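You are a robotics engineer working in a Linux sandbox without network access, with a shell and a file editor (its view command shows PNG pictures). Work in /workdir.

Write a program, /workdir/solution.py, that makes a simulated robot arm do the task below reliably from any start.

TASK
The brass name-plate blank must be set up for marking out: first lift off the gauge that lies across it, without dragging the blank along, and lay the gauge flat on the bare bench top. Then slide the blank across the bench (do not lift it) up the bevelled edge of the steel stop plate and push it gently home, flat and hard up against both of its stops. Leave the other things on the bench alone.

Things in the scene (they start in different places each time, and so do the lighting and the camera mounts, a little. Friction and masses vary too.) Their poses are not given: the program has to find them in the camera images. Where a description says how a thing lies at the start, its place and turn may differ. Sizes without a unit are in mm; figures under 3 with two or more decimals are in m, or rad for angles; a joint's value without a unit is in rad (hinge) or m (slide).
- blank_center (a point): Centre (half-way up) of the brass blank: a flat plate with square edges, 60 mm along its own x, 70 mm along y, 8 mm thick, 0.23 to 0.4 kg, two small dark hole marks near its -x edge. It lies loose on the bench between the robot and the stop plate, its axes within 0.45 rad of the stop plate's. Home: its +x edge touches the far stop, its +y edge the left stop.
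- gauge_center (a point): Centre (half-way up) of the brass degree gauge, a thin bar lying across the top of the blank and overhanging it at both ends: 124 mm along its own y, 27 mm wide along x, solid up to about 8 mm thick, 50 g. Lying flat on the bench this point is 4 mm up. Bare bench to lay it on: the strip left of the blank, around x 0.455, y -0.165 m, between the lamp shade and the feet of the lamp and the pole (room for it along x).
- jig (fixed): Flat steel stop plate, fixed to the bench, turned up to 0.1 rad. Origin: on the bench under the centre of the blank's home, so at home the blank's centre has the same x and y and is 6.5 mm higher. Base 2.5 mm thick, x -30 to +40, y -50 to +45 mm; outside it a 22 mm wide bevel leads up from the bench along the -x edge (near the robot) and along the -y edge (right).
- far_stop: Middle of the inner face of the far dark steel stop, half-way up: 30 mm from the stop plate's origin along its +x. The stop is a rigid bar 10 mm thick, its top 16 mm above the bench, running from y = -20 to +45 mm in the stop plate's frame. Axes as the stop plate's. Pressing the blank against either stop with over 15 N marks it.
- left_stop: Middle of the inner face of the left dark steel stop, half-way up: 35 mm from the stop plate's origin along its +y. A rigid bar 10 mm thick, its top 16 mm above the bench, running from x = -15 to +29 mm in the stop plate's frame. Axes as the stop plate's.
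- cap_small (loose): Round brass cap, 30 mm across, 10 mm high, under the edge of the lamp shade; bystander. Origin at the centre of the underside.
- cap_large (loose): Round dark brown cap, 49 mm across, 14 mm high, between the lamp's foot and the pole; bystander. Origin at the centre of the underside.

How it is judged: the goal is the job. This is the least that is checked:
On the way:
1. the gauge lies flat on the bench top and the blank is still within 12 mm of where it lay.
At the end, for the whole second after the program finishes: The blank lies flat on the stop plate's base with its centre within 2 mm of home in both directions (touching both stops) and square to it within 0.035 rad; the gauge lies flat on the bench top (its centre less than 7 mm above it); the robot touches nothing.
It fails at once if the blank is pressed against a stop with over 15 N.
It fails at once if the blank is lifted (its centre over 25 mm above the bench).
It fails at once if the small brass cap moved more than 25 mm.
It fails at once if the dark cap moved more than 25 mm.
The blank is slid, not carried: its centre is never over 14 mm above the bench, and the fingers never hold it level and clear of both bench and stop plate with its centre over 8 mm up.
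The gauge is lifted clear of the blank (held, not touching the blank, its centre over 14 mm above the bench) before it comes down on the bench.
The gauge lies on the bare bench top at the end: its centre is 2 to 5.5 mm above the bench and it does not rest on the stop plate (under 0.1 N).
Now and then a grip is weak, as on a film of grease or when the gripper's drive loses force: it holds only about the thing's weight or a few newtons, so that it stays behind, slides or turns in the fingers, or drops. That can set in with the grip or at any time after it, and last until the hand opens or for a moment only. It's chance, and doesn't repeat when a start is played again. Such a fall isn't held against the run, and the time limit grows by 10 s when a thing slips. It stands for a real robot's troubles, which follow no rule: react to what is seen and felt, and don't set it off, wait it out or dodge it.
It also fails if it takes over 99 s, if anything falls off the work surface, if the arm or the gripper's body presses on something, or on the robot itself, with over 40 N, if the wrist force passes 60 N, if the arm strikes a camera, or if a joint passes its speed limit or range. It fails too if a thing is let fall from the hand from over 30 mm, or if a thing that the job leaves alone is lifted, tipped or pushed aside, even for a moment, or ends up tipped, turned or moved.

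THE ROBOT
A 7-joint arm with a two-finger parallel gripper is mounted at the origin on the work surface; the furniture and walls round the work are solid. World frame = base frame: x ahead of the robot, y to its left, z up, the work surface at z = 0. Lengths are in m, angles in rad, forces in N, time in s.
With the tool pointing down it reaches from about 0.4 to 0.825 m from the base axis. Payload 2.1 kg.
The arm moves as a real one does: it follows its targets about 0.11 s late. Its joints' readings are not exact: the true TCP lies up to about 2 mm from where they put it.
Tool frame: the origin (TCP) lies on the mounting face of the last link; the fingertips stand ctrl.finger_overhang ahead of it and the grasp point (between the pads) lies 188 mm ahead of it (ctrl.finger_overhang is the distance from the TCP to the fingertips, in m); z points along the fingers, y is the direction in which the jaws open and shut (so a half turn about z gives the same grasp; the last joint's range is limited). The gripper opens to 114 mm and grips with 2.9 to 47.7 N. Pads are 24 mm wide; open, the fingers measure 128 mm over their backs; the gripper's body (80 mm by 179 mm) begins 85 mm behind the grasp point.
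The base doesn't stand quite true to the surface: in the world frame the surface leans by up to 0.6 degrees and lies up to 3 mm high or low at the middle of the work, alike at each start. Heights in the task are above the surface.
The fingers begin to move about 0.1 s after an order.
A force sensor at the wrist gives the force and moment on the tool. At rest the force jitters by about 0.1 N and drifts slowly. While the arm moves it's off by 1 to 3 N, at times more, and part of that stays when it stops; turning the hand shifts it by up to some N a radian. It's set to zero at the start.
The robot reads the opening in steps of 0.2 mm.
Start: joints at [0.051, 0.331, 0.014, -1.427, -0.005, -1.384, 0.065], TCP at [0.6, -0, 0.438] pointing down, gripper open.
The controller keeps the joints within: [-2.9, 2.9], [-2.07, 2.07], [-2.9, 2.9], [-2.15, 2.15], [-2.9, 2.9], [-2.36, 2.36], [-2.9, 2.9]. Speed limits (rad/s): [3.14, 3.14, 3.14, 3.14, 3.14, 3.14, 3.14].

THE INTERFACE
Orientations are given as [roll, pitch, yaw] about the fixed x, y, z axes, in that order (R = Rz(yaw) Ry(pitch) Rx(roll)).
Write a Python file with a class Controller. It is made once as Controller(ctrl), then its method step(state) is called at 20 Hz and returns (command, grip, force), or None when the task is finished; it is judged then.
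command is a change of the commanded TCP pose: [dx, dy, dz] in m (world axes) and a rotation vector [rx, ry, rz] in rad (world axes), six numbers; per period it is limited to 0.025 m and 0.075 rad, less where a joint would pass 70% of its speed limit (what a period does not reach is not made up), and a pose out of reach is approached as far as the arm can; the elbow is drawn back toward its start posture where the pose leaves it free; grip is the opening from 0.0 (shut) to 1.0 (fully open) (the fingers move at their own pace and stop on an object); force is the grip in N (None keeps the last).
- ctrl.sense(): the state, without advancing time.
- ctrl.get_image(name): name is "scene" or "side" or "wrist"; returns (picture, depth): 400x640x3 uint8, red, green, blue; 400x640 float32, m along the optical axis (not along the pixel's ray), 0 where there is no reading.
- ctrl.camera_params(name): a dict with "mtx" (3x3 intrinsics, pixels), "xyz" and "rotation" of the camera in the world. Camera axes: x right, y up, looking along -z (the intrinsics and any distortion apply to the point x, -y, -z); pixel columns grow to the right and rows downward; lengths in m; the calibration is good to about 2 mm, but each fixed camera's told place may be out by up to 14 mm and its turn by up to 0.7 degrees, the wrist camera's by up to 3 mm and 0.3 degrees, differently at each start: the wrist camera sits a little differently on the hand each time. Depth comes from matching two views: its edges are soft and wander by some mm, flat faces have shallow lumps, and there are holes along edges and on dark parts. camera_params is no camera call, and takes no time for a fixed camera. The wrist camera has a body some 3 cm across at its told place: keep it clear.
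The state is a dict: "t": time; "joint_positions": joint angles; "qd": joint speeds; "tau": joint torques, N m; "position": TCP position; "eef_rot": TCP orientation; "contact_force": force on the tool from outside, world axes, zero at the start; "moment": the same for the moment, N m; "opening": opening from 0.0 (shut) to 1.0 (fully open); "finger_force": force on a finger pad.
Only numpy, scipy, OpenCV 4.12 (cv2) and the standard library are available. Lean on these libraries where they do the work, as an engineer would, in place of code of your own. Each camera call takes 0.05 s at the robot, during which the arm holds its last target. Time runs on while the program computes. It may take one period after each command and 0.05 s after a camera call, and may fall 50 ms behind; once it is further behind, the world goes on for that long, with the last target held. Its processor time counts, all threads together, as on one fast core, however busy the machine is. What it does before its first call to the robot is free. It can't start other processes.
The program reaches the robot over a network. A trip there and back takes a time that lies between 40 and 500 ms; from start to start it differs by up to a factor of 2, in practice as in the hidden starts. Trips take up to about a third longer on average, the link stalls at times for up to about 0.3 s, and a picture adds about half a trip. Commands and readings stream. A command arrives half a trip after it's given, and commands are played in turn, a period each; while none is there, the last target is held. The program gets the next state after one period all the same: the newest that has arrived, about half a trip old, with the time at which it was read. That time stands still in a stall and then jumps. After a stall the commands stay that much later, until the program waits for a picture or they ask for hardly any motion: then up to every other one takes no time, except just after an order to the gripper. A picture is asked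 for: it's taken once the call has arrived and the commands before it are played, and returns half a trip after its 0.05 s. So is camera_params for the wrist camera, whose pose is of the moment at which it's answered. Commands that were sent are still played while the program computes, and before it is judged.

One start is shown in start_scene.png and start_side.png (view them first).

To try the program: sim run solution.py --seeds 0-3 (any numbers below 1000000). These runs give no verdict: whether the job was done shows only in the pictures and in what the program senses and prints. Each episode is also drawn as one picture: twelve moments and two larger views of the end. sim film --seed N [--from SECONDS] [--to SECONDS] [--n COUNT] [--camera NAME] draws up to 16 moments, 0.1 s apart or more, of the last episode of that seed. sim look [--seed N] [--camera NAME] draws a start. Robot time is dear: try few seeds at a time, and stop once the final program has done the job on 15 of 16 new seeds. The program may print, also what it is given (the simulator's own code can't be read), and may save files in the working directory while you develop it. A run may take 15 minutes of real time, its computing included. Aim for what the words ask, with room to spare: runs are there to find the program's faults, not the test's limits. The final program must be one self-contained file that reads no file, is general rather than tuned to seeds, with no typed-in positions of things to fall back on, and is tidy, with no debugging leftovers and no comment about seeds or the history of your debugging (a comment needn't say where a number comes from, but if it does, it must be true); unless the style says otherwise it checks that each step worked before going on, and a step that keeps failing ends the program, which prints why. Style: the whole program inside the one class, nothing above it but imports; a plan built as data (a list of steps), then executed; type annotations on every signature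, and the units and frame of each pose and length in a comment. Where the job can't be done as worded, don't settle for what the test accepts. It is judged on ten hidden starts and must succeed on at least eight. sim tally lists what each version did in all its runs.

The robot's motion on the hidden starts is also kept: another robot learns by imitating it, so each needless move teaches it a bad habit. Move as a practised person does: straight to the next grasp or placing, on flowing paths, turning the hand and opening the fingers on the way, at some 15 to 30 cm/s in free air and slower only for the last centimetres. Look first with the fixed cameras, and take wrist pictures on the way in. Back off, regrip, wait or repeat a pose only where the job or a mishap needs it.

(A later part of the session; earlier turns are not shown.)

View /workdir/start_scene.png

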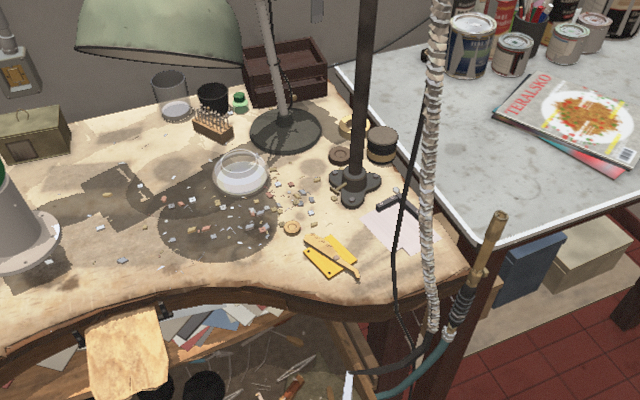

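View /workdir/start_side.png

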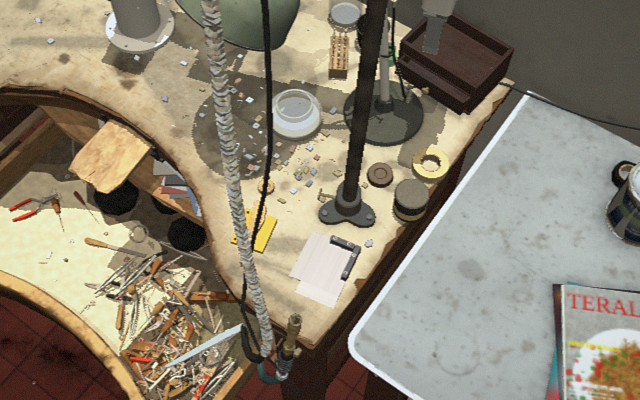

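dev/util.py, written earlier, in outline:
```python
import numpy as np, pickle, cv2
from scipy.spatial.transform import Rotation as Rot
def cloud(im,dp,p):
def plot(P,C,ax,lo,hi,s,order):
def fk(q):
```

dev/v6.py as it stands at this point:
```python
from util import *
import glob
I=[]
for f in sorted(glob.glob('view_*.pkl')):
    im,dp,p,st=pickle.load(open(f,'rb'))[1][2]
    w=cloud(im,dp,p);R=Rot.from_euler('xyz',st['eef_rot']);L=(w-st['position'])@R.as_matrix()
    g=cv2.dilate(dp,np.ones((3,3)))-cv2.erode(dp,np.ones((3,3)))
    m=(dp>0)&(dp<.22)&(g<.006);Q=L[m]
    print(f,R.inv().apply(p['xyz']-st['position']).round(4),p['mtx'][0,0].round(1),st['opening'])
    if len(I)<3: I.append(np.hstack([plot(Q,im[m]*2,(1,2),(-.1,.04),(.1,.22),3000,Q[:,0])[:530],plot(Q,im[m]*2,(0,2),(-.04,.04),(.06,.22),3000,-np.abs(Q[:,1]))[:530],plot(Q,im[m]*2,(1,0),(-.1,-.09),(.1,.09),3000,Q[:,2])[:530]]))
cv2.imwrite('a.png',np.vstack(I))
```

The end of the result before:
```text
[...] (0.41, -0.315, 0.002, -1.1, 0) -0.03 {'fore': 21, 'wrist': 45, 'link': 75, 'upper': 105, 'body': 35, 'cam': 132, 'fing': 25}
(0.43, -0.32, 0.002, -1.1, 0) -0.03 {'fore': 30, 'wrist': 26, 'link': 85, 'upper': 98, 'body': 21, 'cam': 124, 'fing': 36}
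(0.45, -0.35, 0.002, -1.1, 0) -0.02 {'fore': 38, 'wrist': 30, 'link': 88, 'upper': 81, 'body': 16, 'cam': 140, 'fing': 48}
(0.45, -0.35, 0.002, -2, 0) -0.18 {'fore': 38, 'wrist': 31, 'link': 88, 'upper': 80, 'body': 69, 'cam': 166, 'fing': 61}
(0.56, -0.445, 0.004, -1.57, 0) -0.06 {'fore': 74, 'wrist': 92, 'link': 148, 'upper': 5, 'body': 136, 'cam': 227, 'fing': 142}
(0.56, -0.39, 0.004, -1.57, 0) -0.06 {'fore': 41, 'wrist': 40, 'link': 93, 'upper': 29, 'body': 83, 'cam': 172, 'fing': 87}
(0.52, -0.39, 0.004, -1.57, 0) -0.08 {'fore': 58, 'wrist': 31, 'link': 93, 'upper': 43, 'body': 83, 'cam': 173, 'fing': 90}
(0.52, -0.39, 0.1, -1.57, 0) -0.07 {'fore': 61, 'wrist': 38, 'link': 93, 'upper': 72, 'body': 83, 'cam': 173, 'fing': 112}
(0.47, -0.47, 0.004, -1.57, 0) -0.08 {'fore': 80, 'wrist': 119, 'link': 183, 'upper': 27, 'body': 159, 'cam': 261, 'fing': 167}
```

```bash
cd /workdir; cat > solution.py <<'E'
from typing import Any, Callable, Generator, NamedTuple, Optional, Sequence

import cv2
import numpy as np
from scipy.interpolate import PchipInterpolator
from scipy.optimize import least_squares
from scipy.spatial.transform import Rotation


class Controller:
    """Lifts the gauge off the blank, lays it aside and slides the blank home on the stop plate.

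    Units are m, rad, N and s throughout. The frame is the world's unless another is named.
    A "height" is measured from the bench top, a "z" from the world's origin.
    A "place" is [x, y, yaw] of a thing lying on the bench.
    A "pose" is the hand's [x, y, z, yaw, lean, pitch]: x, y, z lie midway between the fingertips,
    yaw is the heading of the camera's side of the hand, lean tips the wrist toward that side
    (about the jaw axis), and pitch raises the finger on its left.
    """

    Command = tuple[np.ndarray, float, float]
    Motion = Generator[Command, None, None]

    class Mishap(Exception):
        """A step did not work out; the message says why."""

    class Step(NamedTuple):
        name: str
        action: Callable[[], Any]  # gives the step's commands; raises Mishap if its check fails
        resume: Optional[str]      # the step to go back to after a mishap; None ends the program

    class View(NamedTuple):
        """One camera picture, and the same seen from straight above on the map's grid."""
        matrix: np.ndarray      # intrinsics, pixels
        origin: np.ndarray      # camera position, m, world
        axes: np.ndarray        # camera axes (right, down, ahead) as columns, world
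        bench: np.ndarray       # bench top as z = bench @ [x, y, 1], m, world
        height: np.ndarray      # per pixel, m; NaN without a reading
        tint: np.ndarray        # per pixel, log(yellow / blue) above the bench's; blind to shadows
        map_height: np.ndarray  # per cell, m; NaN where unseen
        map_tint: np.ndarray    # per cell; NaN where unseen

    PERIOD = 0.05      # s
    MAX_MISHAPS = 3    # per step

    # The hand. Lengths in m, tool frame.
    START_TCP = (0.6, 0.0, 0.438)  # m, world: the commanded TCP at the start, pointing down
    JAW_SPAN = 0.114
    PAD_HALF_WIDTH = 0.012
    PAD_ROOT = 0.136               # where the green pads begin, along the fingers
    FINGER_THICKNESS = 0.008

    # The things. Outlines run anticlockwise, m, each in the thing's own frame.
    BLANK = np.array([(-30, -35), (30, -35), (30, 35), (-30, 35)]) * 1e-3
    GAUGE = np.array([(-11.8, 57), (-11.6, -24), (-10.2, -46.5), (-16.8, -58.5), (-13.7, -62),
                      (-4, -51), (-2.2, -17), (11.8, 22.5), (10.1, 54), (0.4, 62)]) * 1e-3
    PLATE = np.array([(-52, -50), (-30, -50), (-30, -72), (40, -72), (40, 45), (-52, 45)]) * 1e-3
    STOPS = np.array([(30, -20), (40, -20), (40, 45), (-15, 45), (-15, 35), (30, 35)]) * 1e-3
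    CAP = 0.015 * np.array([(np.cos(a), np.sin(a)) for a in np.arange(16) * np.pi / 8])
    THICKNESS = 0.008              # m, of the blank and of the gauge
    BASE_HEIGHT = 0.0025           # m, of the stop plate
    BEVEL_X = (-0.052, -0.030)     # m, plate frame: toe and crest of the near bevel

    # The map of the working corner of the bench, m, world.
    MAP_LOW = np.array([0.29, -0.53])
    MAP_SHAPE = (235, 175)         # rows run along y, columns along x
    CELL = 0.002

    # Routes round the fixed furniture, as poses. The hand threads between the lamp and the pole;
    # with the gauge it leans, which keeps the forearm off the lamp and the wrist off the pole.
    LEAN = 0.18
    ROUTE_IN = ((0.555, -0.093, 0.295, -0.65, 0, 0),
                (0.462, -0.162, 0.328, -0.75, 0, 0),
                (0.415, -0.260, 0.300, -0.85, 0, 0))
    ROUTE_ASIDE = ((0.402, -0.255, 0.062, -1.32, LEAN, 0),
                   (0.414, -0.187, 0.078, -1.32, LEAN, 0),
                   (0.463, -0.160, 0.038, -1.32, LEAN, 0))  # above the bare strip
    LOOKOUT = (0.41, -0.33, 0.18, -np.pi / 2, 0, 0)
    LOOKOUT_Y = (-0.35, -0.315)    # m, world: how far the lookout may shift to follow the blank

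    # Grips. Lengths in m.
    GAUGE_GRIP_Y = 0.021           # gauge frame: its widest part, near its centre of mass
    GAUGE_WIDTH = 0.024
    BLANK_GRIP_Y = -0.0355         # blank frame: half a pad on it, so the finger misses the far stop
    BLANK_WIDTH = 0.060
    TIP_GAP = 0.0015               # left under the fingertips
    GAUGE_FORCE, SLIDE_FORCE, SEAT_GRIP = 20.0, 12.0, 6.0  # N

    # Sliding and seating.
    LANE_ENTRY_X = -0.087          # m, plate frame: the blank's centre just short of the bevel
    STAND_OFF = 0.004              # m from either stop, where feeling for them begins
    SEAT_FORCE = 4.0               # N of added resistance that means a stop is met
    HOME_TOLERANCE = (0.0012, 0.0012, 0.02)  # m, m, rad, plate frame

    # Speeds, m/s, and acceleration, m/s^2.
    FREE, NEAR, SLIDE, LAND, FEEL = 0.25, 0.16, 0.09, 0.04, 0.006
    ACCELERATION = 0.6
    TURN_RADIUS = 0.22             # m of path that one rad of turning counts as
    BUMP_FORCE = 18.0              # N

    # ------------------------------------------------------------------ the plan

    def __init__(self, ctrl: Any) -> None:
        self.ctrl = ctrl
        self.plan = [
            self.Step("survey", self._survey, None),
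            self.Step("come in", self._come_in, None),
            self.Step("find things", self._find_things, "look again"),
            self.Step("grip gauge", self._grip_gauge, "look again"),
            self.Step("lay gauge aside", self._lay_gauge_aside, "look again"),
            self.Step("look again", self._look_again, "look again"),
            self.Step("check gauge", self._check_gauge, "grip gauge"),
            self.Step("grip blank", self._grip_blank, "find blank"),
            self.Step("slide blank", self._slide_blank, "find blank"),
            self.Step("seat blank", self._seat_blank, "find blank"),
            self.Step("find blank", self._find_blank_again, "find blank"),
            self.Step("check blank", self._check_blank, "grip blank"),
        ]
        self.state: dict[str, Any] = {}
        self.fresh = True                     # whether the state is newer than the one before
        self.pose = np.array([*self.START_TCP, 0.0, 0.0, 0.0])  # as last commanded
        self.pose[2] -= ctrl.finger_overhang
        self.jaws = self.JAW_SPAN             # m, as last commanded
        self.grip_force = self.GAUGE_FORCE    # N
        self.lookout = np.array(self.LOOKOUT)  # pose
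        self.mount_origin = np.zeros(3)       # m, tool frame: the wrist camera's position
        self.mount_axes = np.eye(3)           # tool frame: its axes
        self.mount_matrix = np.eye(3)         # pixels: its intrinsics
        self.mount_trued = False
        self.bench = np.zeros(3)              # as in View
        self.blank = self.plate = self.gauge = np.zeros(3)  # places
        self.cap: Optional[np.ndarray] = None  # place of the small cap, if in sight
        self.gauge_top = 0.0                  # m, height of the gauge's top where it is gripped
        self.gauge_flat = False               # whether it lies flat on the bench
        self.blank_moved = 0.0                # m since it was first seen
        self.tip_height = 0.0                 # m of the fingertips above the gripped blank's underside
        self.commands = self._execute()

    def step(self, state: dict[str, Any]) -> Optional[Command]:
        self.fresh = state["t"] > self.state.get("t", -1.0)
        self.state = state
        return next(self.commands, None)

    def _execute(self) -> Motion:
        """Runs the plan, going back to a step's resume point when it has a mishap."""
        names = [step.name for step in self.plan]
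        mishaps = dict.fromkeys(names, 0)
        index = 0
        while index < len(self.plan):
            step = self.plan[index]
            try:
                yield from step.action() or ()
                index += 1
            except self.Mishap as mishap:
                mishaps[step.name] += 1
                print(f"{self.state['t']:.1f} s, {step.name}: {mishap}")
                if step.resume is None or mishaps[step.name] > self.MAX_MISHAPS:
                    print(f"Stopped: '{step.name}' cannot be done.")
                    return
                index = names.index(step.resume)
        print("Done: the gauge lies aside and the blank is home.")

    # ------------------------------------------------------------------ the steps

    def _survey(self) -> None:
        """Finds the blank roughly with the fixed camera, to choose where to look from."""
        picture, depth = self.ctrl.get_image("scene")
        camera = self.ctrl.camera_params("scene")
        view = self._make_view(picture, depth, camera["mtx"], camera["xyz"], self._axes(camera))
        brass = ((view.map_tint > 0.35) & (view.map_height > 0.003)).astype(np.float32)
        _, share, _, cell = cv2.minMaxLoc(cv2.blur(brass, (30, 30)))
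        if share < 0.1:
            raise self.Mishap("the fixed camera sees no blank")
        self.lookout[1] = np.clip(self.MAP_LOW[1] + cell[1] * self.CELL + 0.01, *self.LOOKOUT_Y)

        camera = self.ctrl.camera_params("wrist")
        position, axes = self._sense_tcp()
        self.mount_origin = axes.T @ (camera["xyz"] - position)
        self.mount_axes = axes.T @ self._axes(camera)
        self.mount_matrix = camera["mtx"]

    def _come_in(self) -> Motion:
        yield from self._move([*self.ROUTE_IN, self.lookout], self.FREE)

    def _find_things(self) -> Motion:
        yield from self._hold(2)
        self._read_bench(self._wrist_view())

    def _grip_gauge(self) -> Motion:
        x, y = self._to_world(self.gauge, (0.0, self.GAUGE_GRIP_Y))
        yaw = (self.gauge[2] + np.pi / 2) % np.pi - np.pi  # of two equal grips, the one nearer -pi/2
        low_corner = self.PAD_HALF_WIDTH * np.sin(self.LEAN)
        height = max(self.gauge_top - self.THICKNESS, 0.0) + self.TIP_GAP + low_corner
        grip = np.array([x, y, self._bench_z((x, y)) + height, yaw, self.LEAN, 0.0])
        self.jaws = self.GAUGE_WIDTH + 0.016
        yield from self._land([self._raised(grip, 0.025), self._raised(grip, 0.008), grip],
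                              [self.FREE, self.NEAR, self.LAND])
        yield from self._close(self.GAUGE_FORCE)
        if not 0.5 < self._opening() / self.GAUGE_WIDTH < 1.35:
            raise self.Mishap(f"the jaws stopped at {self._opening() * 1e3:.0f} mm")

    def _lay_gauge_aside(self) -> Motion:
        def still_held() -> None:
            if self._opening() < 0.004:
                raise self.Mishap("the gauge slipped out")

        down = np.array(self.ROUTE_ASIDE[-1])
        down[2] = self._bench_z(down) + self.TIP_GAP + self.PAD_HALF_WIDTH * np.sin(self.LEAN)
        route = [pose for pose in self.ROUTE_ASIDE[:-1] if pose[1] > self.pose[1] + 0.03]
        route = [self._raised(self.pose, 0.015), *route, self.ROUTE_ASIDE[-1],
                 self._raised(down, 0.008), down]
        speeds = [self.SLIDE] + [self.NEAR] * (len(route) - 2) + [self.LAND]
        yield from self._land(route, speeds, still_held)
        yield from self._hold(2)
        yield from self._release()

    def _look_again(self) -> Motion:
        """Returns to the lookout, by the way it came if it is beyond the pole, and looks."""
        yield from self._release()
        route = [pose for pose in self.ROUTE_ASIDE[:-1] if pose[1] < self.pose[1] - 0.015][::-1]
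        route = [self._raised(np.array(pose), 0.01 + 0.04 * i) for i, pose in enumerate(route)]
        if self.pose[2] < 0.03:
            route.insert(0, self._raised(self.pose, 0.034))
        yield from self._move([*route, self.lookout], self.FREE, self._spread_when_clear)
        yield from self._find_things()

    def _check_gauge(self) -> None:
        """The gauge must lie flat on the bench, out of the blank's way."""
        if not self.gauge_flat:
            raise self.Mishap("the gauge is not flat on the bench")
        if self._slide_route() is None and self._slide_route(with_gauge=False) is not None:
            raise self.Mishap("the gauge lies in the blank's way")

    def _grip_blank(self) -> Motion:
        """Takes the blank across its width, at the end that the stops leave free."""
        reach = self.BLANK_WIDTH / 2 + 0.006
        corners = [(side * (reach + self.FINGER_THICKNESS), self.BLANK_GRIP_Y + end * self.PAD_HALF_WIDTH)
                   for side in (-1, 1) for end in (-1, 1)]
        plate_x = self._to_local(self.plate, self._to_world(self.blank, corners))[:, 0]
        ground = np.interp(plate_x.max(), self.BEVEL_X, (0.0, self.BASE_HEIGHT))
        underside, _ = self._ride(self._to_local(self.plate, self.blank[:2])[0])
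        self.tip_height = max(ground - underside, 0.0005) + self.TIP_GAP
        grip = self._pose_holding(self._relative(self.blank))
        self.jaws = 2 * reach
        yield from self._land([self._raised(grip, 0.03), self._raised(grip, 0.009), grip],
                              [self.FREE, self.NEAR, self.LAND])
        self.tip_height += self.pose[2] - grip[2]
        yield from self._close(self.SLIDE_FORCE)
        self._check_blank_held()

    def _slide_blank(self) -> Motion:
        """Slides the blank into line, up the bevel and to just short of both stops."""
        places = self._slide_route()
        if places is None:
            raise self.Mishap("there is no clear way for the blank")
        self.tip_height -= 0.0004  # m: err toward pressing the blank down, never lifting it
        poses = np.array([self._pose_holding(place) for place in places])
        on_plate = places[:, 0] > self.BEVEL_X[0] - self.BLANK_WIDTH / 2
        rest = self.state["contact_force"]

        def watch() -> None:
            self._check_blank_held()
            if self._to_local(self.plate, self.pose[:2])[0] > self.LANE_ENTRY_X:
                self.grip_force = self.SEAT_GRIP  # a light grip gives way before a stop marks the blank
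            if np.linalg.norm((self.state["contact_force"] - rest)[:2]) > 10.0:
                raise self.Mishap("the blank ran into something")

        yield from self._travel(poses, np.where(on_plate, 0.6, 1.0) * self.SLIDE, watch)

    def _seat_blank(self) -> Motion:
        """Creeps toward both stops at once; each direction ends when its stop is felt."""
        self.grip_force = self.SEAT_GRIP
        yield from self._hold(4)
        axes = self._turn(self.plate[2])
        rest, width, start = self.state["contact_force"][:2], self._opening(), self.pose[:2].copy()
        seated = np.zeros(2, bool)
        for _ in range(int(6.0 / self.PERIOD)):
            self._check_blank_held(0.004)
            seated |= (rest - self.state["contact_force"][:2]) @ axes > self.SEAT_FORCE
            seated[0] |= self._opening() > width + 0.0007  # the far stop is forcing the jaws open
            if seated.all():
                return
            if ((self.pose[:2] - start) @ axes > self.STAND_OFF + 0.005).any():
                break
            # The command must not run far ahead of the readings, however late they come.
            lead = (self._tcp(self.pose)[0] - self.state["position"])[:2] @ axes
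            advance = ~seated & (lead < 0.0025) & self.fresh
            pose = self.pose.copy()
            pose[:2] += axes @ advance * self.FEEL * self.PERIOD
            yield self._command(pose)
        raise self.Mishap("a stop was not felt")

    def _find_blank_again(self) -> Motion:
        """Lets go, rises clear and looks at the blank and the stop plate."""
        yield from self._release()
        pose = self.pose.copy()
        pose[2:] = 0.09, -np.pi / 2, 0.0, 0.0
        route = [self._raised(self.pose, 0.015), pose] if self.pose[2] < 0.03 else [pose]
        if self._to_local(self.plate, pose[:2])[0] < self.BEVEL_X[1]:
            route[-1] = self.lookout
        yield from self._move(route, self.FREE, self._spread_when_clear)
        yield from self._hold(2)
        view = self._wrist_view()
        self.plate = self._find_plate(view)
        self.blank = self._find_blank(view)

    def _check_blank(self) -> None:
        offset = self._relative(self.blank)
        words = f"{offset[0] * 1e3:+.1f} mm, {offset[1] * 1e3:+.1f} mm, {offset[2]:+.3f} rad from home"
        if (np.abs(offset) > self.HOME_TOLERANCE).any():
            raise self.Mishap(f"the blank lies {words}")
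        print(f"The blank is seen {words}.")

    # ------------------------------------------------------------------ the blank's way home

    def _slide_route(self, with_gauge: bool = True) -> Optional[np.ndarray]:
        """Closely spaced places (plate frame) from the blank to the stand-off; None if blocked."""
        start = self._relative(self.blank)
        lane = -self.STAND_OFF
        end = (lane, lane, 0.0)
        entry = (self.LANE_ENTRY_X, lane, 0.0)
        if start[0] > self.BEVEL_X[1]:
            routes = [[start, (min(start[0], lane), min(start[1], lane), 0.0)], [start, end]][1:]
        elif start[0] > entry[0] - 0.01 and abs(start[1] - lane) < 0.025:
            routes = [[start, (max(start[0] + 0.012, -0.065), lane, 0.0), end]]
        else:
            routes = [[start, entry, end]]
        obstacles = [self._to_world(self.gauge, self._sample(self.GAUGE)[0])] if with_gauge else []
        if self.cap is not None:
            obstacles.append(self._to_world(self.cap, self.CAP))
            x, y = self._to_local(self.plate, self.cap[:2])
            behind, right = x - 0.060, y - 0.057  # m: the held blank's centre when passing the cap
            routes.append([start, (behind, y + 0.085, 0.0), (behind, right + 0.012, 0.0),
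                           (behind + 0.014, right, 0.0), (x + 0.045, right, 0.0),
                           (max(x + 0.065, -0.05), lane, 0.0), end])
        points = self._to_local(self.plate, np.vstack(obstacles + [np.empty((0, 2))]))
        for route in routes:
            places = self._spline(np.array(route), np.array([1.0, 1.0, 0.05]))[0]
            if not any(self._sweeps(place, points) for place in places[5::3]):
                return places
        return None

    def _sweeps(self, place: np.ndarray, points: np.ndarray) -> bool:
        """Whether the blank at place, or a finger on it, comes within 2 mm of any point (same frame)."""
        local = self._to_local(place, points)
        finger = (self.BLANK_WIDTH / 2 + self.FINGER_THICKNESS, self.PAD_HALF_WIDTH)
        near_blank = (np.abs(local) < self.BLANK[2] + 0.002).all(axis=1)
        near_finger = (np.abs(local - (0.0, self.BLANK_GRIP_Y)) < np.add(finger, 0.002)).all(axis=1)
        return bool((near_blank | near_finger).any())

    def _ride(self, x: float) -> tuple[float, float]:
        """Height (m) of the middle of the blank's underside, and its pitch (rad), at x (m, plate frame)."""
        toe, crest = self.BEVEL_X
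        half = self.BLANK_WIDTH / 2
        pitch = np.interp(x, (toe - half, crest - half, crest), (0.0, self.BASE_HEIGHT / (2 * half), 0.0))
        if x < crest - half:
            return pitch * half, pitch                       # its front edge climbs the bevel
        return self.BASE_HEIGHT - pitch * (crest - x), pitch  # it rolls over the crest

    def _pose_holding(self, place: np.ndarray) -> np.ndarray:
        """The pose that holds the blank at place (plate frame), resting on whatever is under it."""
        x, y = self._to_world(self.plate, self._to_world(place, (0.0, self.BLANK_GRIP_Y)))
        underside, pitch = self._ride(place[0])
        z = self._bench_z((x, y)) + underside + self.tip_height
        return np.array([x, y, z, self.plate[2] + place[2] - np.pi / 2, 0.0, pitch])

    def _check_blank_held(self, slack: float = 0.003) -> None:
        """The jaws must stand within slack (m) of the blank's width."""
        if abs(self._opening() - self.BLANK_WIDTH) > slack:
            raise self.Mishap(f"the blank is not square in the jaws ({self._opening() * 1e3:.0f} mm)")

    # ------------------------------------------------------------------ seeing

    def _wrist_view(self) -> View:
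        """Takes a wrist picture; the first one also trues the camera's mount and fixes the bench."""
        picture, depth = self.ctrl.get_image("wrist")
        position, axes = self._sense_tcp()
        first = not self.mount_trued
        if first:
            self._true_mount(picture, depth)
        view = self._make_view(picture, depth, self.mount_matrix,
                               position + axes @ self.mount_origin, axes @ self.mount_axes)
        if first:
            self.bench = view.bench
        return view

    def _true_mount(self, picture: np.ndarray, depth: np.ndarray) -> None:
        """Shifts the wrist camera's told position so that the open fingers appear where they are."""
        points = self._cloud(depth, self.mount_matrix, self.mount_origin, self.mount_axes)
        x, y, z = np.moveaxis(points, -1, 0)
        half = self.JAW_SPAN / 2
        fingers = (np.abs(np.abs(y) - half - 0.002) < 0.008) & (np.abs(x) < 0.02)
        pads = fingers & (np.abs(x) < 0.006)
        faces = [pads & (side * y > 0) & (np.abs(z - 0.162) < 0.018) for side in (-1, 1)]
        if min(face.sum() for face in faces) < 100:
            raise self.Mishap("the fingers are not seen")
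        across = np.mean([np.median(y[face]) for face in faces])
        backs = fingers & (np.abs(y - across) > half + 0.003) & (np.abs(z - 0.14) < 0.03)
        front = np.median(x[backs])
        colour = picture.astype(np.float32) + 4.0
        roots = []
        for side in (-1, 1):
            strip = pads & (side * y > 0) & (np.abs(z - self.PAD_ROOT) < 0.01)
            along = np.argsort(z[strip])
            green = np.log(colour[strip, 1] / colour[strip, 2])[along]
            roots.append(z[strip][along][np.argmin(np.cumsum(green - green.mean()))])
        error = np.array([front - self.PAD_HALF_WIDTH, across, np.mean(roots) - self.PAD_ROOT])
        self.mount_origin = self.mount_origin - np.clip(error, -0.005, 0.005)
        self.mount_trued = True

    def _make_view(self, picture: np.ndarray, depth: np.ndarray, matrix: np.ndarray,
                   origin: np.ndarray, axes: np.ndarray) -> View:
        """Fits the bench top and maps what lies on it. origin (m) and axes are the camera's, world."""
        points = self._cloud(depth, matrix, origin, axes)
        colour = picture.astype(np.float32) + 4.0
        tint = np.log((colour[..., 0] + colour[..., 1]) / (2.0 * colour[..., 2]))
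        cells = (points[..., :2] - self.MAP_LOW.astype(np.float32)) / self.CELL + 0.5
        mapped = ((cells[..., 0] > 0) & (cells[..., 0] < self.MAP_SHAPE[1]) & (cells[..., 1] > 0)
                  & (cells[..., 1] < self.MAP_SHAPE[0]) & (np.abs(points[..., 2]) < 0.045))
        if mapped.sum() < 5000:
            raise self.Mishap("the bench is not in the picture")

        sample = points[mapped][::11].astype(float)
        design = np.column_stack([sample[:, :2], np.ones(len(sample))])
        bench = np.array([0.0, 0.0, np.percentile(sample[:, 2], 40)])
        for band in (0.004, 0.003, 0.002, 0.0012, 0.001, 0.001):
            flat = np.abs(design @ bench - sample[:, 2]) < band
            bench = np.linalg.lstsq(design[flat], sample[flat, 2], rcond=None)[0]
        height = (points[..., 2] - points[..., :2] @ bench[:2] - bench[2]).astype(np.float32)
        tint -= np.median(tint[mapped][::11][flat])

        column, row = cells[mapped].astype(int).T
        index, size = row * self.MAP_SHAPE[1] + column, np.prod(self.MAP_SHAPE)
        count = np.bincount(index, minlength=size).astype(float)
        count[count == 0] = np.nan
        maps = [(np.bincount(index, values[mapped], size) / count).reshape(self.MAP_SHAPE)
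                for values in (height, tint)]
        return self.View(matrix, origin, axes, bench, height, tint, *maps)

    def _read_bench(self, view: View) -> None:
        """Finds the stop plate, the blank, the gauge and the small cap."""
        self.plate = self._find_plate(view)
        self.blank = self._find_blank(view)
        pale_brass = (view.map_height > 0.0055) & (view.map_height < 0.03) & (view.map_tint > 0.08)
        cells = self.MAP_LOW + self.CELL * np.dstack(np.indices(self.MAP_SHAPE)[::-1])
        over_blank = (np.abs(self._to_local(self.blank, cells)) < self.BLANK[2] + 0.003).all(axis=2)
        pale_brass &= ~over_blank | (view.map_height > 1.5 * self.THICKNESS)

        gauge, share = self._match(view, pale_brass, self.GAUGE, np.arange(-np.pi, np.pi, 0.09))
        if share < 0.4:
            raise self.Mishap("the gauge is not seen")
        spine = self._to_world(gauge, [(-0.005, y) for y in np.linspace(-0.045, 0.05, 20)])
        tops = view.map_height[tuple(np.round((spine - self.MAP_LOW) / self.CELL).astype(int).T[::-1])]
        self.gauge_top = float(np.nanmedian(tops[9:]))
        self.gauge_flat = bool(np.nanpercentile(np.abs(tops - self.THICKNESS), 75) < 0.0015)
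        self.gauge = self._refine(view, gauge, self.GAUGE, self.gauge_top - self.THICKNESS, self.gauge_top)

        beside_gauge = (np.abs(self._to_local(self.gauge, cells)) < (0.016, 0.064)).all(axis=2)
        cap, share = self._match(view, pale_brass & ~beside_gauge, self.CAP, [0.0])
        self.cap = cap if share > 0.5 else None

    def _find_plate(self, view: View) -> np.ndarray:
        """The stop plate's place: roughly from its stops, then exactly from its outline."""
        steel = (np.abs(view.map_height - 0.015) < 0.004) & (view.map_tint < 0.0)
        place, share = self._match(view, steel, self.STOPS, np.arange(-0.15, 0.16, 0.03))
        if share < 0.3:
            raise self.Mishap("the stop plate is not seen")
        return self._refine(view, place, self.PLATE, 0.0, np.array([0.5, 0.5, 0, 0.8, 0.8, 0]) * self.BASE_HEIGHT)

    def _find_blank(self, view: View) -> np.ndarray:
        brass = (np.abs(view.map_height - 0.009) < 0.004) & (view.map_tint > 0.3)
        covered = view.map_height > 0.013
        view_under = view._replace(map_height=np.where(covered, np.nan, view.map_height))
        place, share = self._match(view_under, brass, self.BLANK, np.arange(-0.75, 0.76, 0.06))
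        if share < 0.3:
            raise self.Mishap("the blank is not seen")
        underside, _ = self._ride(self._to_local(self.plate, place[:2])[0])
        return self._refine(view, place, self.BLANK, underside, underside + self.THICKNESS)

    def _match(self, view: View, mask: np.ndarray, outline: np.ndarray,
               yaws: Sequence[float]) -> tuple[np.ndarray, float]:
        """The place where outline best fits the map's mask, and the share of it that the mask fills."""
        evidence = np.where(mask, 1.0, np.where(np.isnan(view.map_height), 0.0, -1.0)).astype(np.float32)
        half = int(np.linalg.norm(outline, axis=1).max() / self.CELL) + 4
        best = (-np.inf, np.zeros(3), np.zeros(0))
        for yaw in yaws:
            inside = np.zeros((2 * half + 1, 2 * half + 1), np.uint8)
            corners = (outline @ self._turn(yaw).T / self.CELL + half) * 16
            cv2.fillPoly(inside, [np.round(corners).astype(np.int32)], 1, shift=4)
            rim = cv2.dilate(inside, np.ones((5, 5), np.uint8)) - inside
            kernel = (inside / inside.sum() - 0.5 * rim / rim.sum()).astype(np.float32)
            _, score, _, cell = cv2.minMaxLoc(cv2.filter2D(evidence, -1, kernel, borderType=cv2.BORDER_CONSTANT))
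            if score > best[0]:
                best = (score, np.array([*cell, yaw]), inside)
        _, (column, row, yaw), inside = best
        patch = np.pad(mask, half)[int(row):int(row) + len(inside), int(column):int(column) + len(inside)]
        return np.array([*(self.MAP_LOW + self.CELL * np.array([column, row])), yaw]), patch[inside > 0].mean()

    def _refine(self, view: View, place: np.ndarray, outline: np.ndarray,
                bottom: float, top: float | np.ndarray) -> np.ndarray:
        """Pulls outline onto the picture's colour edges. Its sides span the heights bottom to top (m)."""
        rim, normals, side = self._sample(outline)
        top = np.broadcast_to(top, len(outline))[side]
        for reach in (0.005, 0.002):
            points, outward = self._to_world(place, rim), normals @ self._turn(place[2]).T
            facing = np.sum((view.origin[:2] - points) * outward, axis=1) > 0  # then its foot is the edge seen
            z = points @ view.bench[:2] + view.bench[2] + np.where(facing, bottom, top)
            offsets = np.arange(-reach, reach + 1e-6, 0.00025)
            probes = np.dstack([points[:, None] + offsets[:, None] * outward[:, None],
                                np.repeat(z[:, None], len(offsets), axis=1)])
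            pixels = (probes - view.origin) @ view.axes @ view.matrix.T
            pixels = (pixels[..., :2] / pixels[..., 2:]).astype(np.float32)
            tint = cv2.remap(view.tint, pixels, None, cv2.INTER_LINEAR, borderMode=cv2.BORDER_REPLICATE)
            height = cv2.remap(view.height, pixels, None, cv2.INTER_NEAREST, borderValue=1.0)
            slope = np.abs(np.gradient(cv2.GaussianBlur(tint, (9, 1), 2.0), axis=1))
            weight = np.maximum(slope - 0.6 * slope.max(axis=1, keepdims=True), 0.0) + 1e-9
            found = weight @ offsets / weight.sum(axis=1)
            good = (slope.max(axis=1) > 0.008) & ~(height > top[:, None] + 0.004).any(axis=1)
            if good.sum() < 20:
                raise self.Mishap("too little of an outline is seen")
            arm = points - place[:2]
            design = np.column_stack([outward, arm[:, 0] * outward[:, 1] - arm[:, 1] * outward[:, 0]])[good]
            fit = least_squares(lambda d: design @ d - found[good], np.zeros(3), lambda d: design,
                                loss="cauchy", f_scale=reach / 5, x_scale=(1e-3, 1e-3, 2e-2), gtol=None)
            place = place + fit.x
        return place

    @staticmethod
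    def _sample(outline: np.ndarray) -> tuple[np.ndarray, np.ndarray, np.ndarray]:
        """Points 2 mm apart along outline (m, same frame), their outward normals and their sides."""
        edges = np.roll(outline, -1, axis=0) - outline
        lengths = np.linalg.norm(edges, axis=1)
        side, along = np.array([(i, s) for i, length in enumerate(lengths)
                                for s in np.arange(0.002, length - 0.001, 0.002)]).T
        side = side.astype(int)
        heading = edges[side] / lengths[side, None]
        return outline[side] + along[:, None] * heading, heading[:, ::-1] * (1, -1), side

    @staticmethod
    def _cloud(depth: np.ndarray, matrix: np.ndarray, origin: np.ndarray, axes: np.ndarray) -> np.ndarray:
        """A point per pixel (m, in the frame of origin and axes); NaN without a reading."""
        rows, columns = np.indices(depth.shape, dtype=np.float32)
        depth = np.where(depth > 0, depth, np.float32("nan"))
        transform = np.column_stack([axes @ np.linalg.inv(matrix), origin])
        return cv2.transform(cv2.merge([columns * depth, rows * depth, depth]), transform)

    @staticmethod
    def _axes(camera: dict[str, np.ndarray]) -> np.ndarray:
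        """A camera's right, down and ahead directions as columns, world."""
        return Rotation.from_euler("xyz", camera["rotation"]).as_matrix() * (1, -1, -1)

    # ------------------------------------------------------------------ moving

    def _move(self, poses: Sequence[Sequence[float]], speeds: float | Sequence[float],
              watch: Optional[Callable[[], Optional[bool]]] = None) -> Motion:
        """One flowing move through poses; speeds (m/s) are the limits on the way to each."""
        path, leg = self._spline(np.array([self.pose, *poses]), self._pose_scale())
        yield from self._travel(path, np.broadcast_to(speeds, len(poses))[leg], watch)

    def _travel(self, path: np.ndarray, limits: np.ndarray,
                watch: Optional[Callable[[], Optional[bool]]]) -> Motion:
        """Follows closely spaced poses from rest to rest, under limits (m/s), until watch says True."""
        steps = np.diff(path * self._pose_scale(), axis=0)
        lengths = np.linalg.norm(steps, axis=1) + 1e-9
        bend = np.linalg.norm(np.diff(steps / lengths[:, None], axis=0), axis=1) / lengths[1:]
        speed = np.r_[0.0, np.minimum(limits[1:-1], np.sqrt(2 * self.ACCELERATION / (bend + 1e-6))), 0.0]
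        gain = 2 * self.ACCELERATION * np.r_[0.0, np.cumsum(lengths)]
        squared = np.minimum.accumulate(speed ** 2 - gain) + gain
        speed = np.sqrt(np.maximum(np.minimum.accumulate((squared + gain)[::-1])[::-1] - gain, 0.0))
        times = np.r_[0.0, np.cumsum(2 * lengths / (speed[1:] + speed[:-1] + 1e-9))]
        ticks = np.linspace(0.0, times[-1], int(times[-1] / self.PERIOD) + 2)[1:]
        rest = self.state["contact_force"]
        for pose in PchipInterpolator(times, path)(ticks):
            if np.linalg.norm(self.state["contact_force"] - rest) > self.BUMP_FORCE:
                raise self.Mishap("the hand bumped into something")
            if watch is not None and watch():
                return
            yield self._command(pose)

    def _land(self, poses: Sequence[Sequence[float]], speeds: Sequence[float],
              watch: Optional[Callable[[], None]] = None) -> Motion:
        """A move that ends downward; if the hand touches down early it settles just above there."""
        rest = self.state["contact_force"][2]
        touched: list[float] = []

        def feel() -> bool:
            if watch is not None:
                watch()
            if self.pose[2] < poses[-1][2] + 0.02 and self.state["contact_force"][2] - rest > 6.0:
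                touched.append(self.state["position"][2] - self._tcp(self.pose)[0][2])
            return bool(touched)

        yield from self._move(poses, speeds, feel)
        if touched:
            yield self._command(self._raised(self.pose, touched[0] + 0.001))

    def _close(self, force: float) -> Motion:
        """Shuts the jaws with force (N) and waits until they have stopped on something."""
        self.jaws, self.grip_force = 0.0, force
        before = self._opening()
        recent = [before]
        for _ in range(int(2.0 / self.PERIOD)):
            yield self._command(self.pose)
            if self.fresh:
                recent = [*recent[-2:], self._opening()]
                if recent[-1] < before - 0.001 and np.ptp(recent) < 0.0003:
                    return

    def _release(self) -> Motion:
        """If the jaws are shut, opens them a few mm and waits until they have let go."""
        if self.jaws > 0.0:
            return
        self.jaws, self.grip_force = min(self._opening() + 0.008, self.JAW_SPAN), self.GAUGE_FORCE
        for _ in range(int(2.0 / self.PERIOD)):
            yield self._command(self.pose)
            if self._opening() > self.jaws - 0.005:
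                return
        raise self.Mishap("the jaws do not open")

    def _spread_when_clear(self) -> None:
        """Opens the fingers out of the camera's sight once they are above the things on the bench."""
        if self.pose[2] > 0.03 and self.pose[1] < self.ROUTE_ASIDE[1][1]:
            self.jaws = self.JAW_SPAN

    def _hold(self, periods: int) -> Motion:
        for _ in range(periods):
            yield self._command(self.pose)

    def _command(self, pose: np.ndarray) -> Command:
        """The command that takes the hand from its last commanded pose to pose."""
        (old_position, old_turn), (position, turn) = self._tcp(self.pose), self._tcp(pose)
        self.pose = np.array(pose)
        change = np.r_[position - old_position, (turn * old_turn.inv()).as_rotvec()]
        return change, self.jaws / self.JAW_SPAN, self.grip_force

    def _tcp(self, pose: np.ndarray) -> tuple[np.ndarray, Rotation]:
        """The TCP's position (m) and orientation at pose, world."""
        turn = Rotation.from_euler("ZYX", (pose[3], pose[4], np.pi + pose[5]))
        return pose[:3] - turn.apply((0.0, 0.0, self.ctrl.finger_overhang)), turn

    def _sense_tcp(self) -> tuple[np.ndarray, np.ndarray]:
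        """The TCP's measured position (m) and axes, world."""
        self.state = self.ctrl.sense()
        return self.state["position"], Rotation.from_euler("xyz", self.state["eef_rot"]).as_matrix()

    def _opening(self) -> float:
        """The measured gap between the pads, m."""
        return self.state["opening"] * self.JAW_SPAN

    # ------------------------------------------------------------------ geometry

    def _pose_scale(self) -> np.ndarray:
        """Factors that turn a change of pose into m of path."""
        return np.repeat([1.0, self.TURN_RADIUS], 3)

    @staticmethod
    def _spline(knots: np.ndarray, scale: np.ndarray) -> tuple[np.ndarray, np.ndarray]:
        """A smooth path through knots that never overshoots them, and the leg each point is on."""
        along = np.r_[0.0, np.cumsum(np.linalg.norm(np.diff(knots * scale, axis=0), axis=1) + 1e-6)]
        stations = np.linspace(0.0, along[-1], int(along[-1] / 0.001) + 5)
        return PchipInterpolator(along, knots)(stations), np.searchsorted(along[1:-1], stations)

    @staticmethod
    def _raised(pose: np.ndarray, rise: float) -> np.ndarray:
        """The pose that lies rise (m) above pose."""
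        return pose + (0.0, 0.0, rise, 0.0, 0.0, 0.0)

    def _bench_z(self, point: Sequence[float]) -> float:
        """The bench top's z (m) under point (m, world)."""
        return float(self.bench @ (point[0], point[1], 1.0))

    def _relative(self, place: np.ndarray) -> np.ndarray:
        """A place in the world, expressed in the plate frame."""
        return np.r_[self._to_local(self.plate, place[:2]), place[2] - self.plate[2]]

    def _to_world(self, place: np.ndarray, points: Any) -> np.ndarray:
        """Points (m) in the frame of the thing at place, expressed in the frame that place is in."""
        return np.asarray(points) @ self._turn(place[2]).T + place[:2]

    def _to_local(self, place: np.ndarray, points: Any) -> np.ndarray:
        """The inverse of _to_world."""
        return (np.asarray(points) - place[:2]) @ self._turn(place[2])

    @staticmethod
    def _turn(yaw: float) -> np.ndarray:
        """The 2x2 matrix that turns by yaw (rad)."""
        return np.array([[np.cos(yaw), -np.sin(yaw)], [np.sin(yaw), np.cos(yaw)]])
E
cat > dev/offline.py <<'E'
import sys,glob,time;sys.path.insert(0,'/workdir')
from util import *
from solution import Controller as C
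cv2.setNumThreads(1)
def draw(c,view,im,items):
    o=cv2.resize(im[...,::-1],None,fx=2,fy=2,interpolation=cv2.INTER_CUBIC)
    for pl,ol,h in items:
        if pl is None: continue
        p=c._to_world(pl,ol);P=np.c_[p,p@view.bench[:2]+view.bench[2]+h];u=(P-view.origin)@view.axes@view.matrix.T;u=u[:,:2]/u[:,2:]*2+.5
        cv2.polylines(o,[(u*16).astype('i4')],True,(255,0,255),1,cv2.LINE_AA,4)
    return o
class F:
    finger_overhang=.199
    def __init__(s,pics): s.p=dict(zip(['scene','side','wrist'],pics))
    def get_image(s,n): return s.p[n][:2]
    def camera_params(s,n): return s.p[n][2]
    def sense(s): return s.p['wrist'][3]
if __name__=='__main__':
  I=[];np.set_printoptions(suppress=True,linewidth=200,precision=4)
  for f in sorted(glob.glob('view_*.pkl')):
    pics=pickle.load(open(f,'rb'))[1];c=C(F(pics));c.LOOKOUT_Y=(-1,1);t=time.process_time();c._survey();t1=time.process_time();m=c.mount_origin.copy()
    v=c._wrist_view();t2=time.process_time();c._read_bench(v);t3=time.process_time()
    print(f,'coarse y %.3f'%(c.lookout[1]-.01),'mount',(c.mount_origin-m)*1e3,'bench',v.bench[:2],'%.4f'%c._bench_z((.46,-.36)),'t %.2f %.2f %.2f'%(t1-t,t2-t1,t3-t2))
    r=c._slide_route()
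    print('   blank',c.blank,'plate',c.plate,'gauge',c.gauge,'%.4f'%c.gauge_top,'cap',c.cap,'rel',c._relative(c.blank),None if r is None else len(r))
    I.append(draw(c,v,pics[2][0],[(c.blank,c.BLANK,.008),(c.plate,c.PLATE,.001),(c.plate,c.STOPS,.016),(c.gauge,c.GAUGE,.016),(c.cap,c.CAP,.01)])[:640,200:800])
  while len(I)%3:I.append(I[0]*0)
  cv2.imwrite('a.png',np.vstack([np.hstack(I[i:i+3]) for i in range(0,9,3)]))
E
cd dev; OMP_NUM_THREADS=1 OPENBLAS_NUM_THREADS=1 python offline.py
```

View /workdir/dev/a.png

```text
view_1032318.pkl coarse y -0.420 mount [ 0.1036 -1.1418  0.6793] bench [-0.0004  0.0025] 0.0018 t 0.02 0.03 0.22
   blank [ 0.457  -0.4167 -0.2272] plate [ 0.5387 -0.3705  0.0211] gauge [ 0.4604 -0.4251 -0.1929] 0.0161 cap [ 0.416 -0.218  0.   ] rel [-0.0826 -0.0445 -0.2483] None
view_1089215.pkl coarse y -0.366 mount [-0.1595 -1.2387 -3.0045] bench [-0.001   0.0031] 0.0013 t 0.01 0.02 0.23
   blank [ 0.434  -0.3648 -0.2237] plate [ 0.5557 -0.3664 -0.077 ] gauge [ 0.4408 -0.3658 -0.2204] 0.0160 cap [ 0.388 -0.206  0.   ] rel [-0.1214 -0.0078 -0.1467] None
view_1090014.pkl coarse y -0.432 mount [-1.7883 -1.8164 -1.6541] bench [-0.0023  0.0015] 0.0012 t 0.01 0.02 0.22
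   blank [ 0.4469 -0.4241 -0.3649] plate [ 0.5524 -0.363  -0.0415] gauge [ 0.4477 -0.4138 -0.5588] 0.0159 cap [ 0.35 -0.24  0.  ] rel [-0.1028 -0.0654 -0.3233] None
view_1179711.pkl coarse y -0.358 mount [ 0.7674 -2.0762  1.134 ] bench [-0.001   0.0021] 0.0009 t 0.02 0.03 0.22
   blank [ 0.4067 -0.3625 -0.2145] plate [ 0.5368 -0.4088 -0.0204] gauge [ 0.4094 -0.3709  0.0828] 0.0159 cap [ 0.376 -0.214  0.   ] rel [-0.1311  0.0437 -0.1941] None
view_821914.pkl coarse y -0.288 mount [ 0.4034 -0.2295  0.455 ] bench [-0.0035  0.0046] 0.0012 t 0.02 0.03 0.22
   blank [ 0.4228 -0.2857  0.3353] plate [ 0.5502 -0.3603 -0.0472] gauge [ 0.4289 -0.2856  0.1702] 0.0162 cap [ 0.458 -0.368  0.   ] rel [-0.1308  0.0685  0.3825] None
view_841781.pkl coarse y -0.372 mount [ 2.862  -1.9296 -1.6688] bench [-0.0073  0.0013] 0.0005 t 0.02 0.03 0.21
   blank [ 0.4345 -0.3657 -0.2291] plate [ 0.5296 -0.4093 -0.0907] gauge [ 0.4426 -0.3654 -0.2001] 0.0161 cap [ 0.354 -0.268  0.   ] rel [-0.0987  0.0349 -0.1384] None
view_850063.pkl coarse y -0.394 mount [ 2.392   0.8368 -2.5285] bench [0.0002 0.0014] 0.0010 t 0.01 0.02 0.22
   blank [ 0.4344 -0.399   0.1744] plate [ 0.5565 -0.3715 -0.0648] gauge [ 0.4344 -0.3897  0.0658] 0.0158 cap [ 0.356 -0.232  0.   ] rel [-0.1201 -0.0353  0.2392] None
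view_880641.pkl coarse y -0.358 mount [ 1.4039 -0.2257 -0.4406] bench [-0.0052  0.0025] 0.0010 t 0.01 0.03 0.21
   blank [ 0.4258 -0.3493 -0.0905] plate [ 0.5425 -0.3601  0.0599] gauge [ 0.4233 -0.3503 -0.2679] 0.0160 cap [ 0.386 -0.204  0.   ] rel [-0.1158  0.0178 -0.1503] None
view_899202.pkl coarse y -0.318 mount [ 0.2213 -2.2419  0.3677] bench [-0.003  -0.0017] 0.0019 t 0.01 0.02 0.21
   blank [ 0.4198 -0.3225  0.2949] plate [ 0.5533 -0.3711  0.0591] gauge [ 0.4171 -0.3263 -0.0383] 0.0164 cap [ 0.392 -0.226  0.   ] rel [-0.1304  0.0565  0.2358] None
view_910609.pkl coarse y -0.288 mount [ 2.7755 -1.4855 -1.2045] bench [-0.0062  0.0006] 0.0002 t 0.02 0.03 0.22
   blank [ 0.4117 -0.2936 -0.2589] plate [ 0.5059 -0.3997 -0.0793] gauge [ 0.4119 -0.291  -0.523 ] 0.0161 cap [ 0.422 -0.204  0.   ] rel [-0.1023  0.0983 -0.1796] None
```

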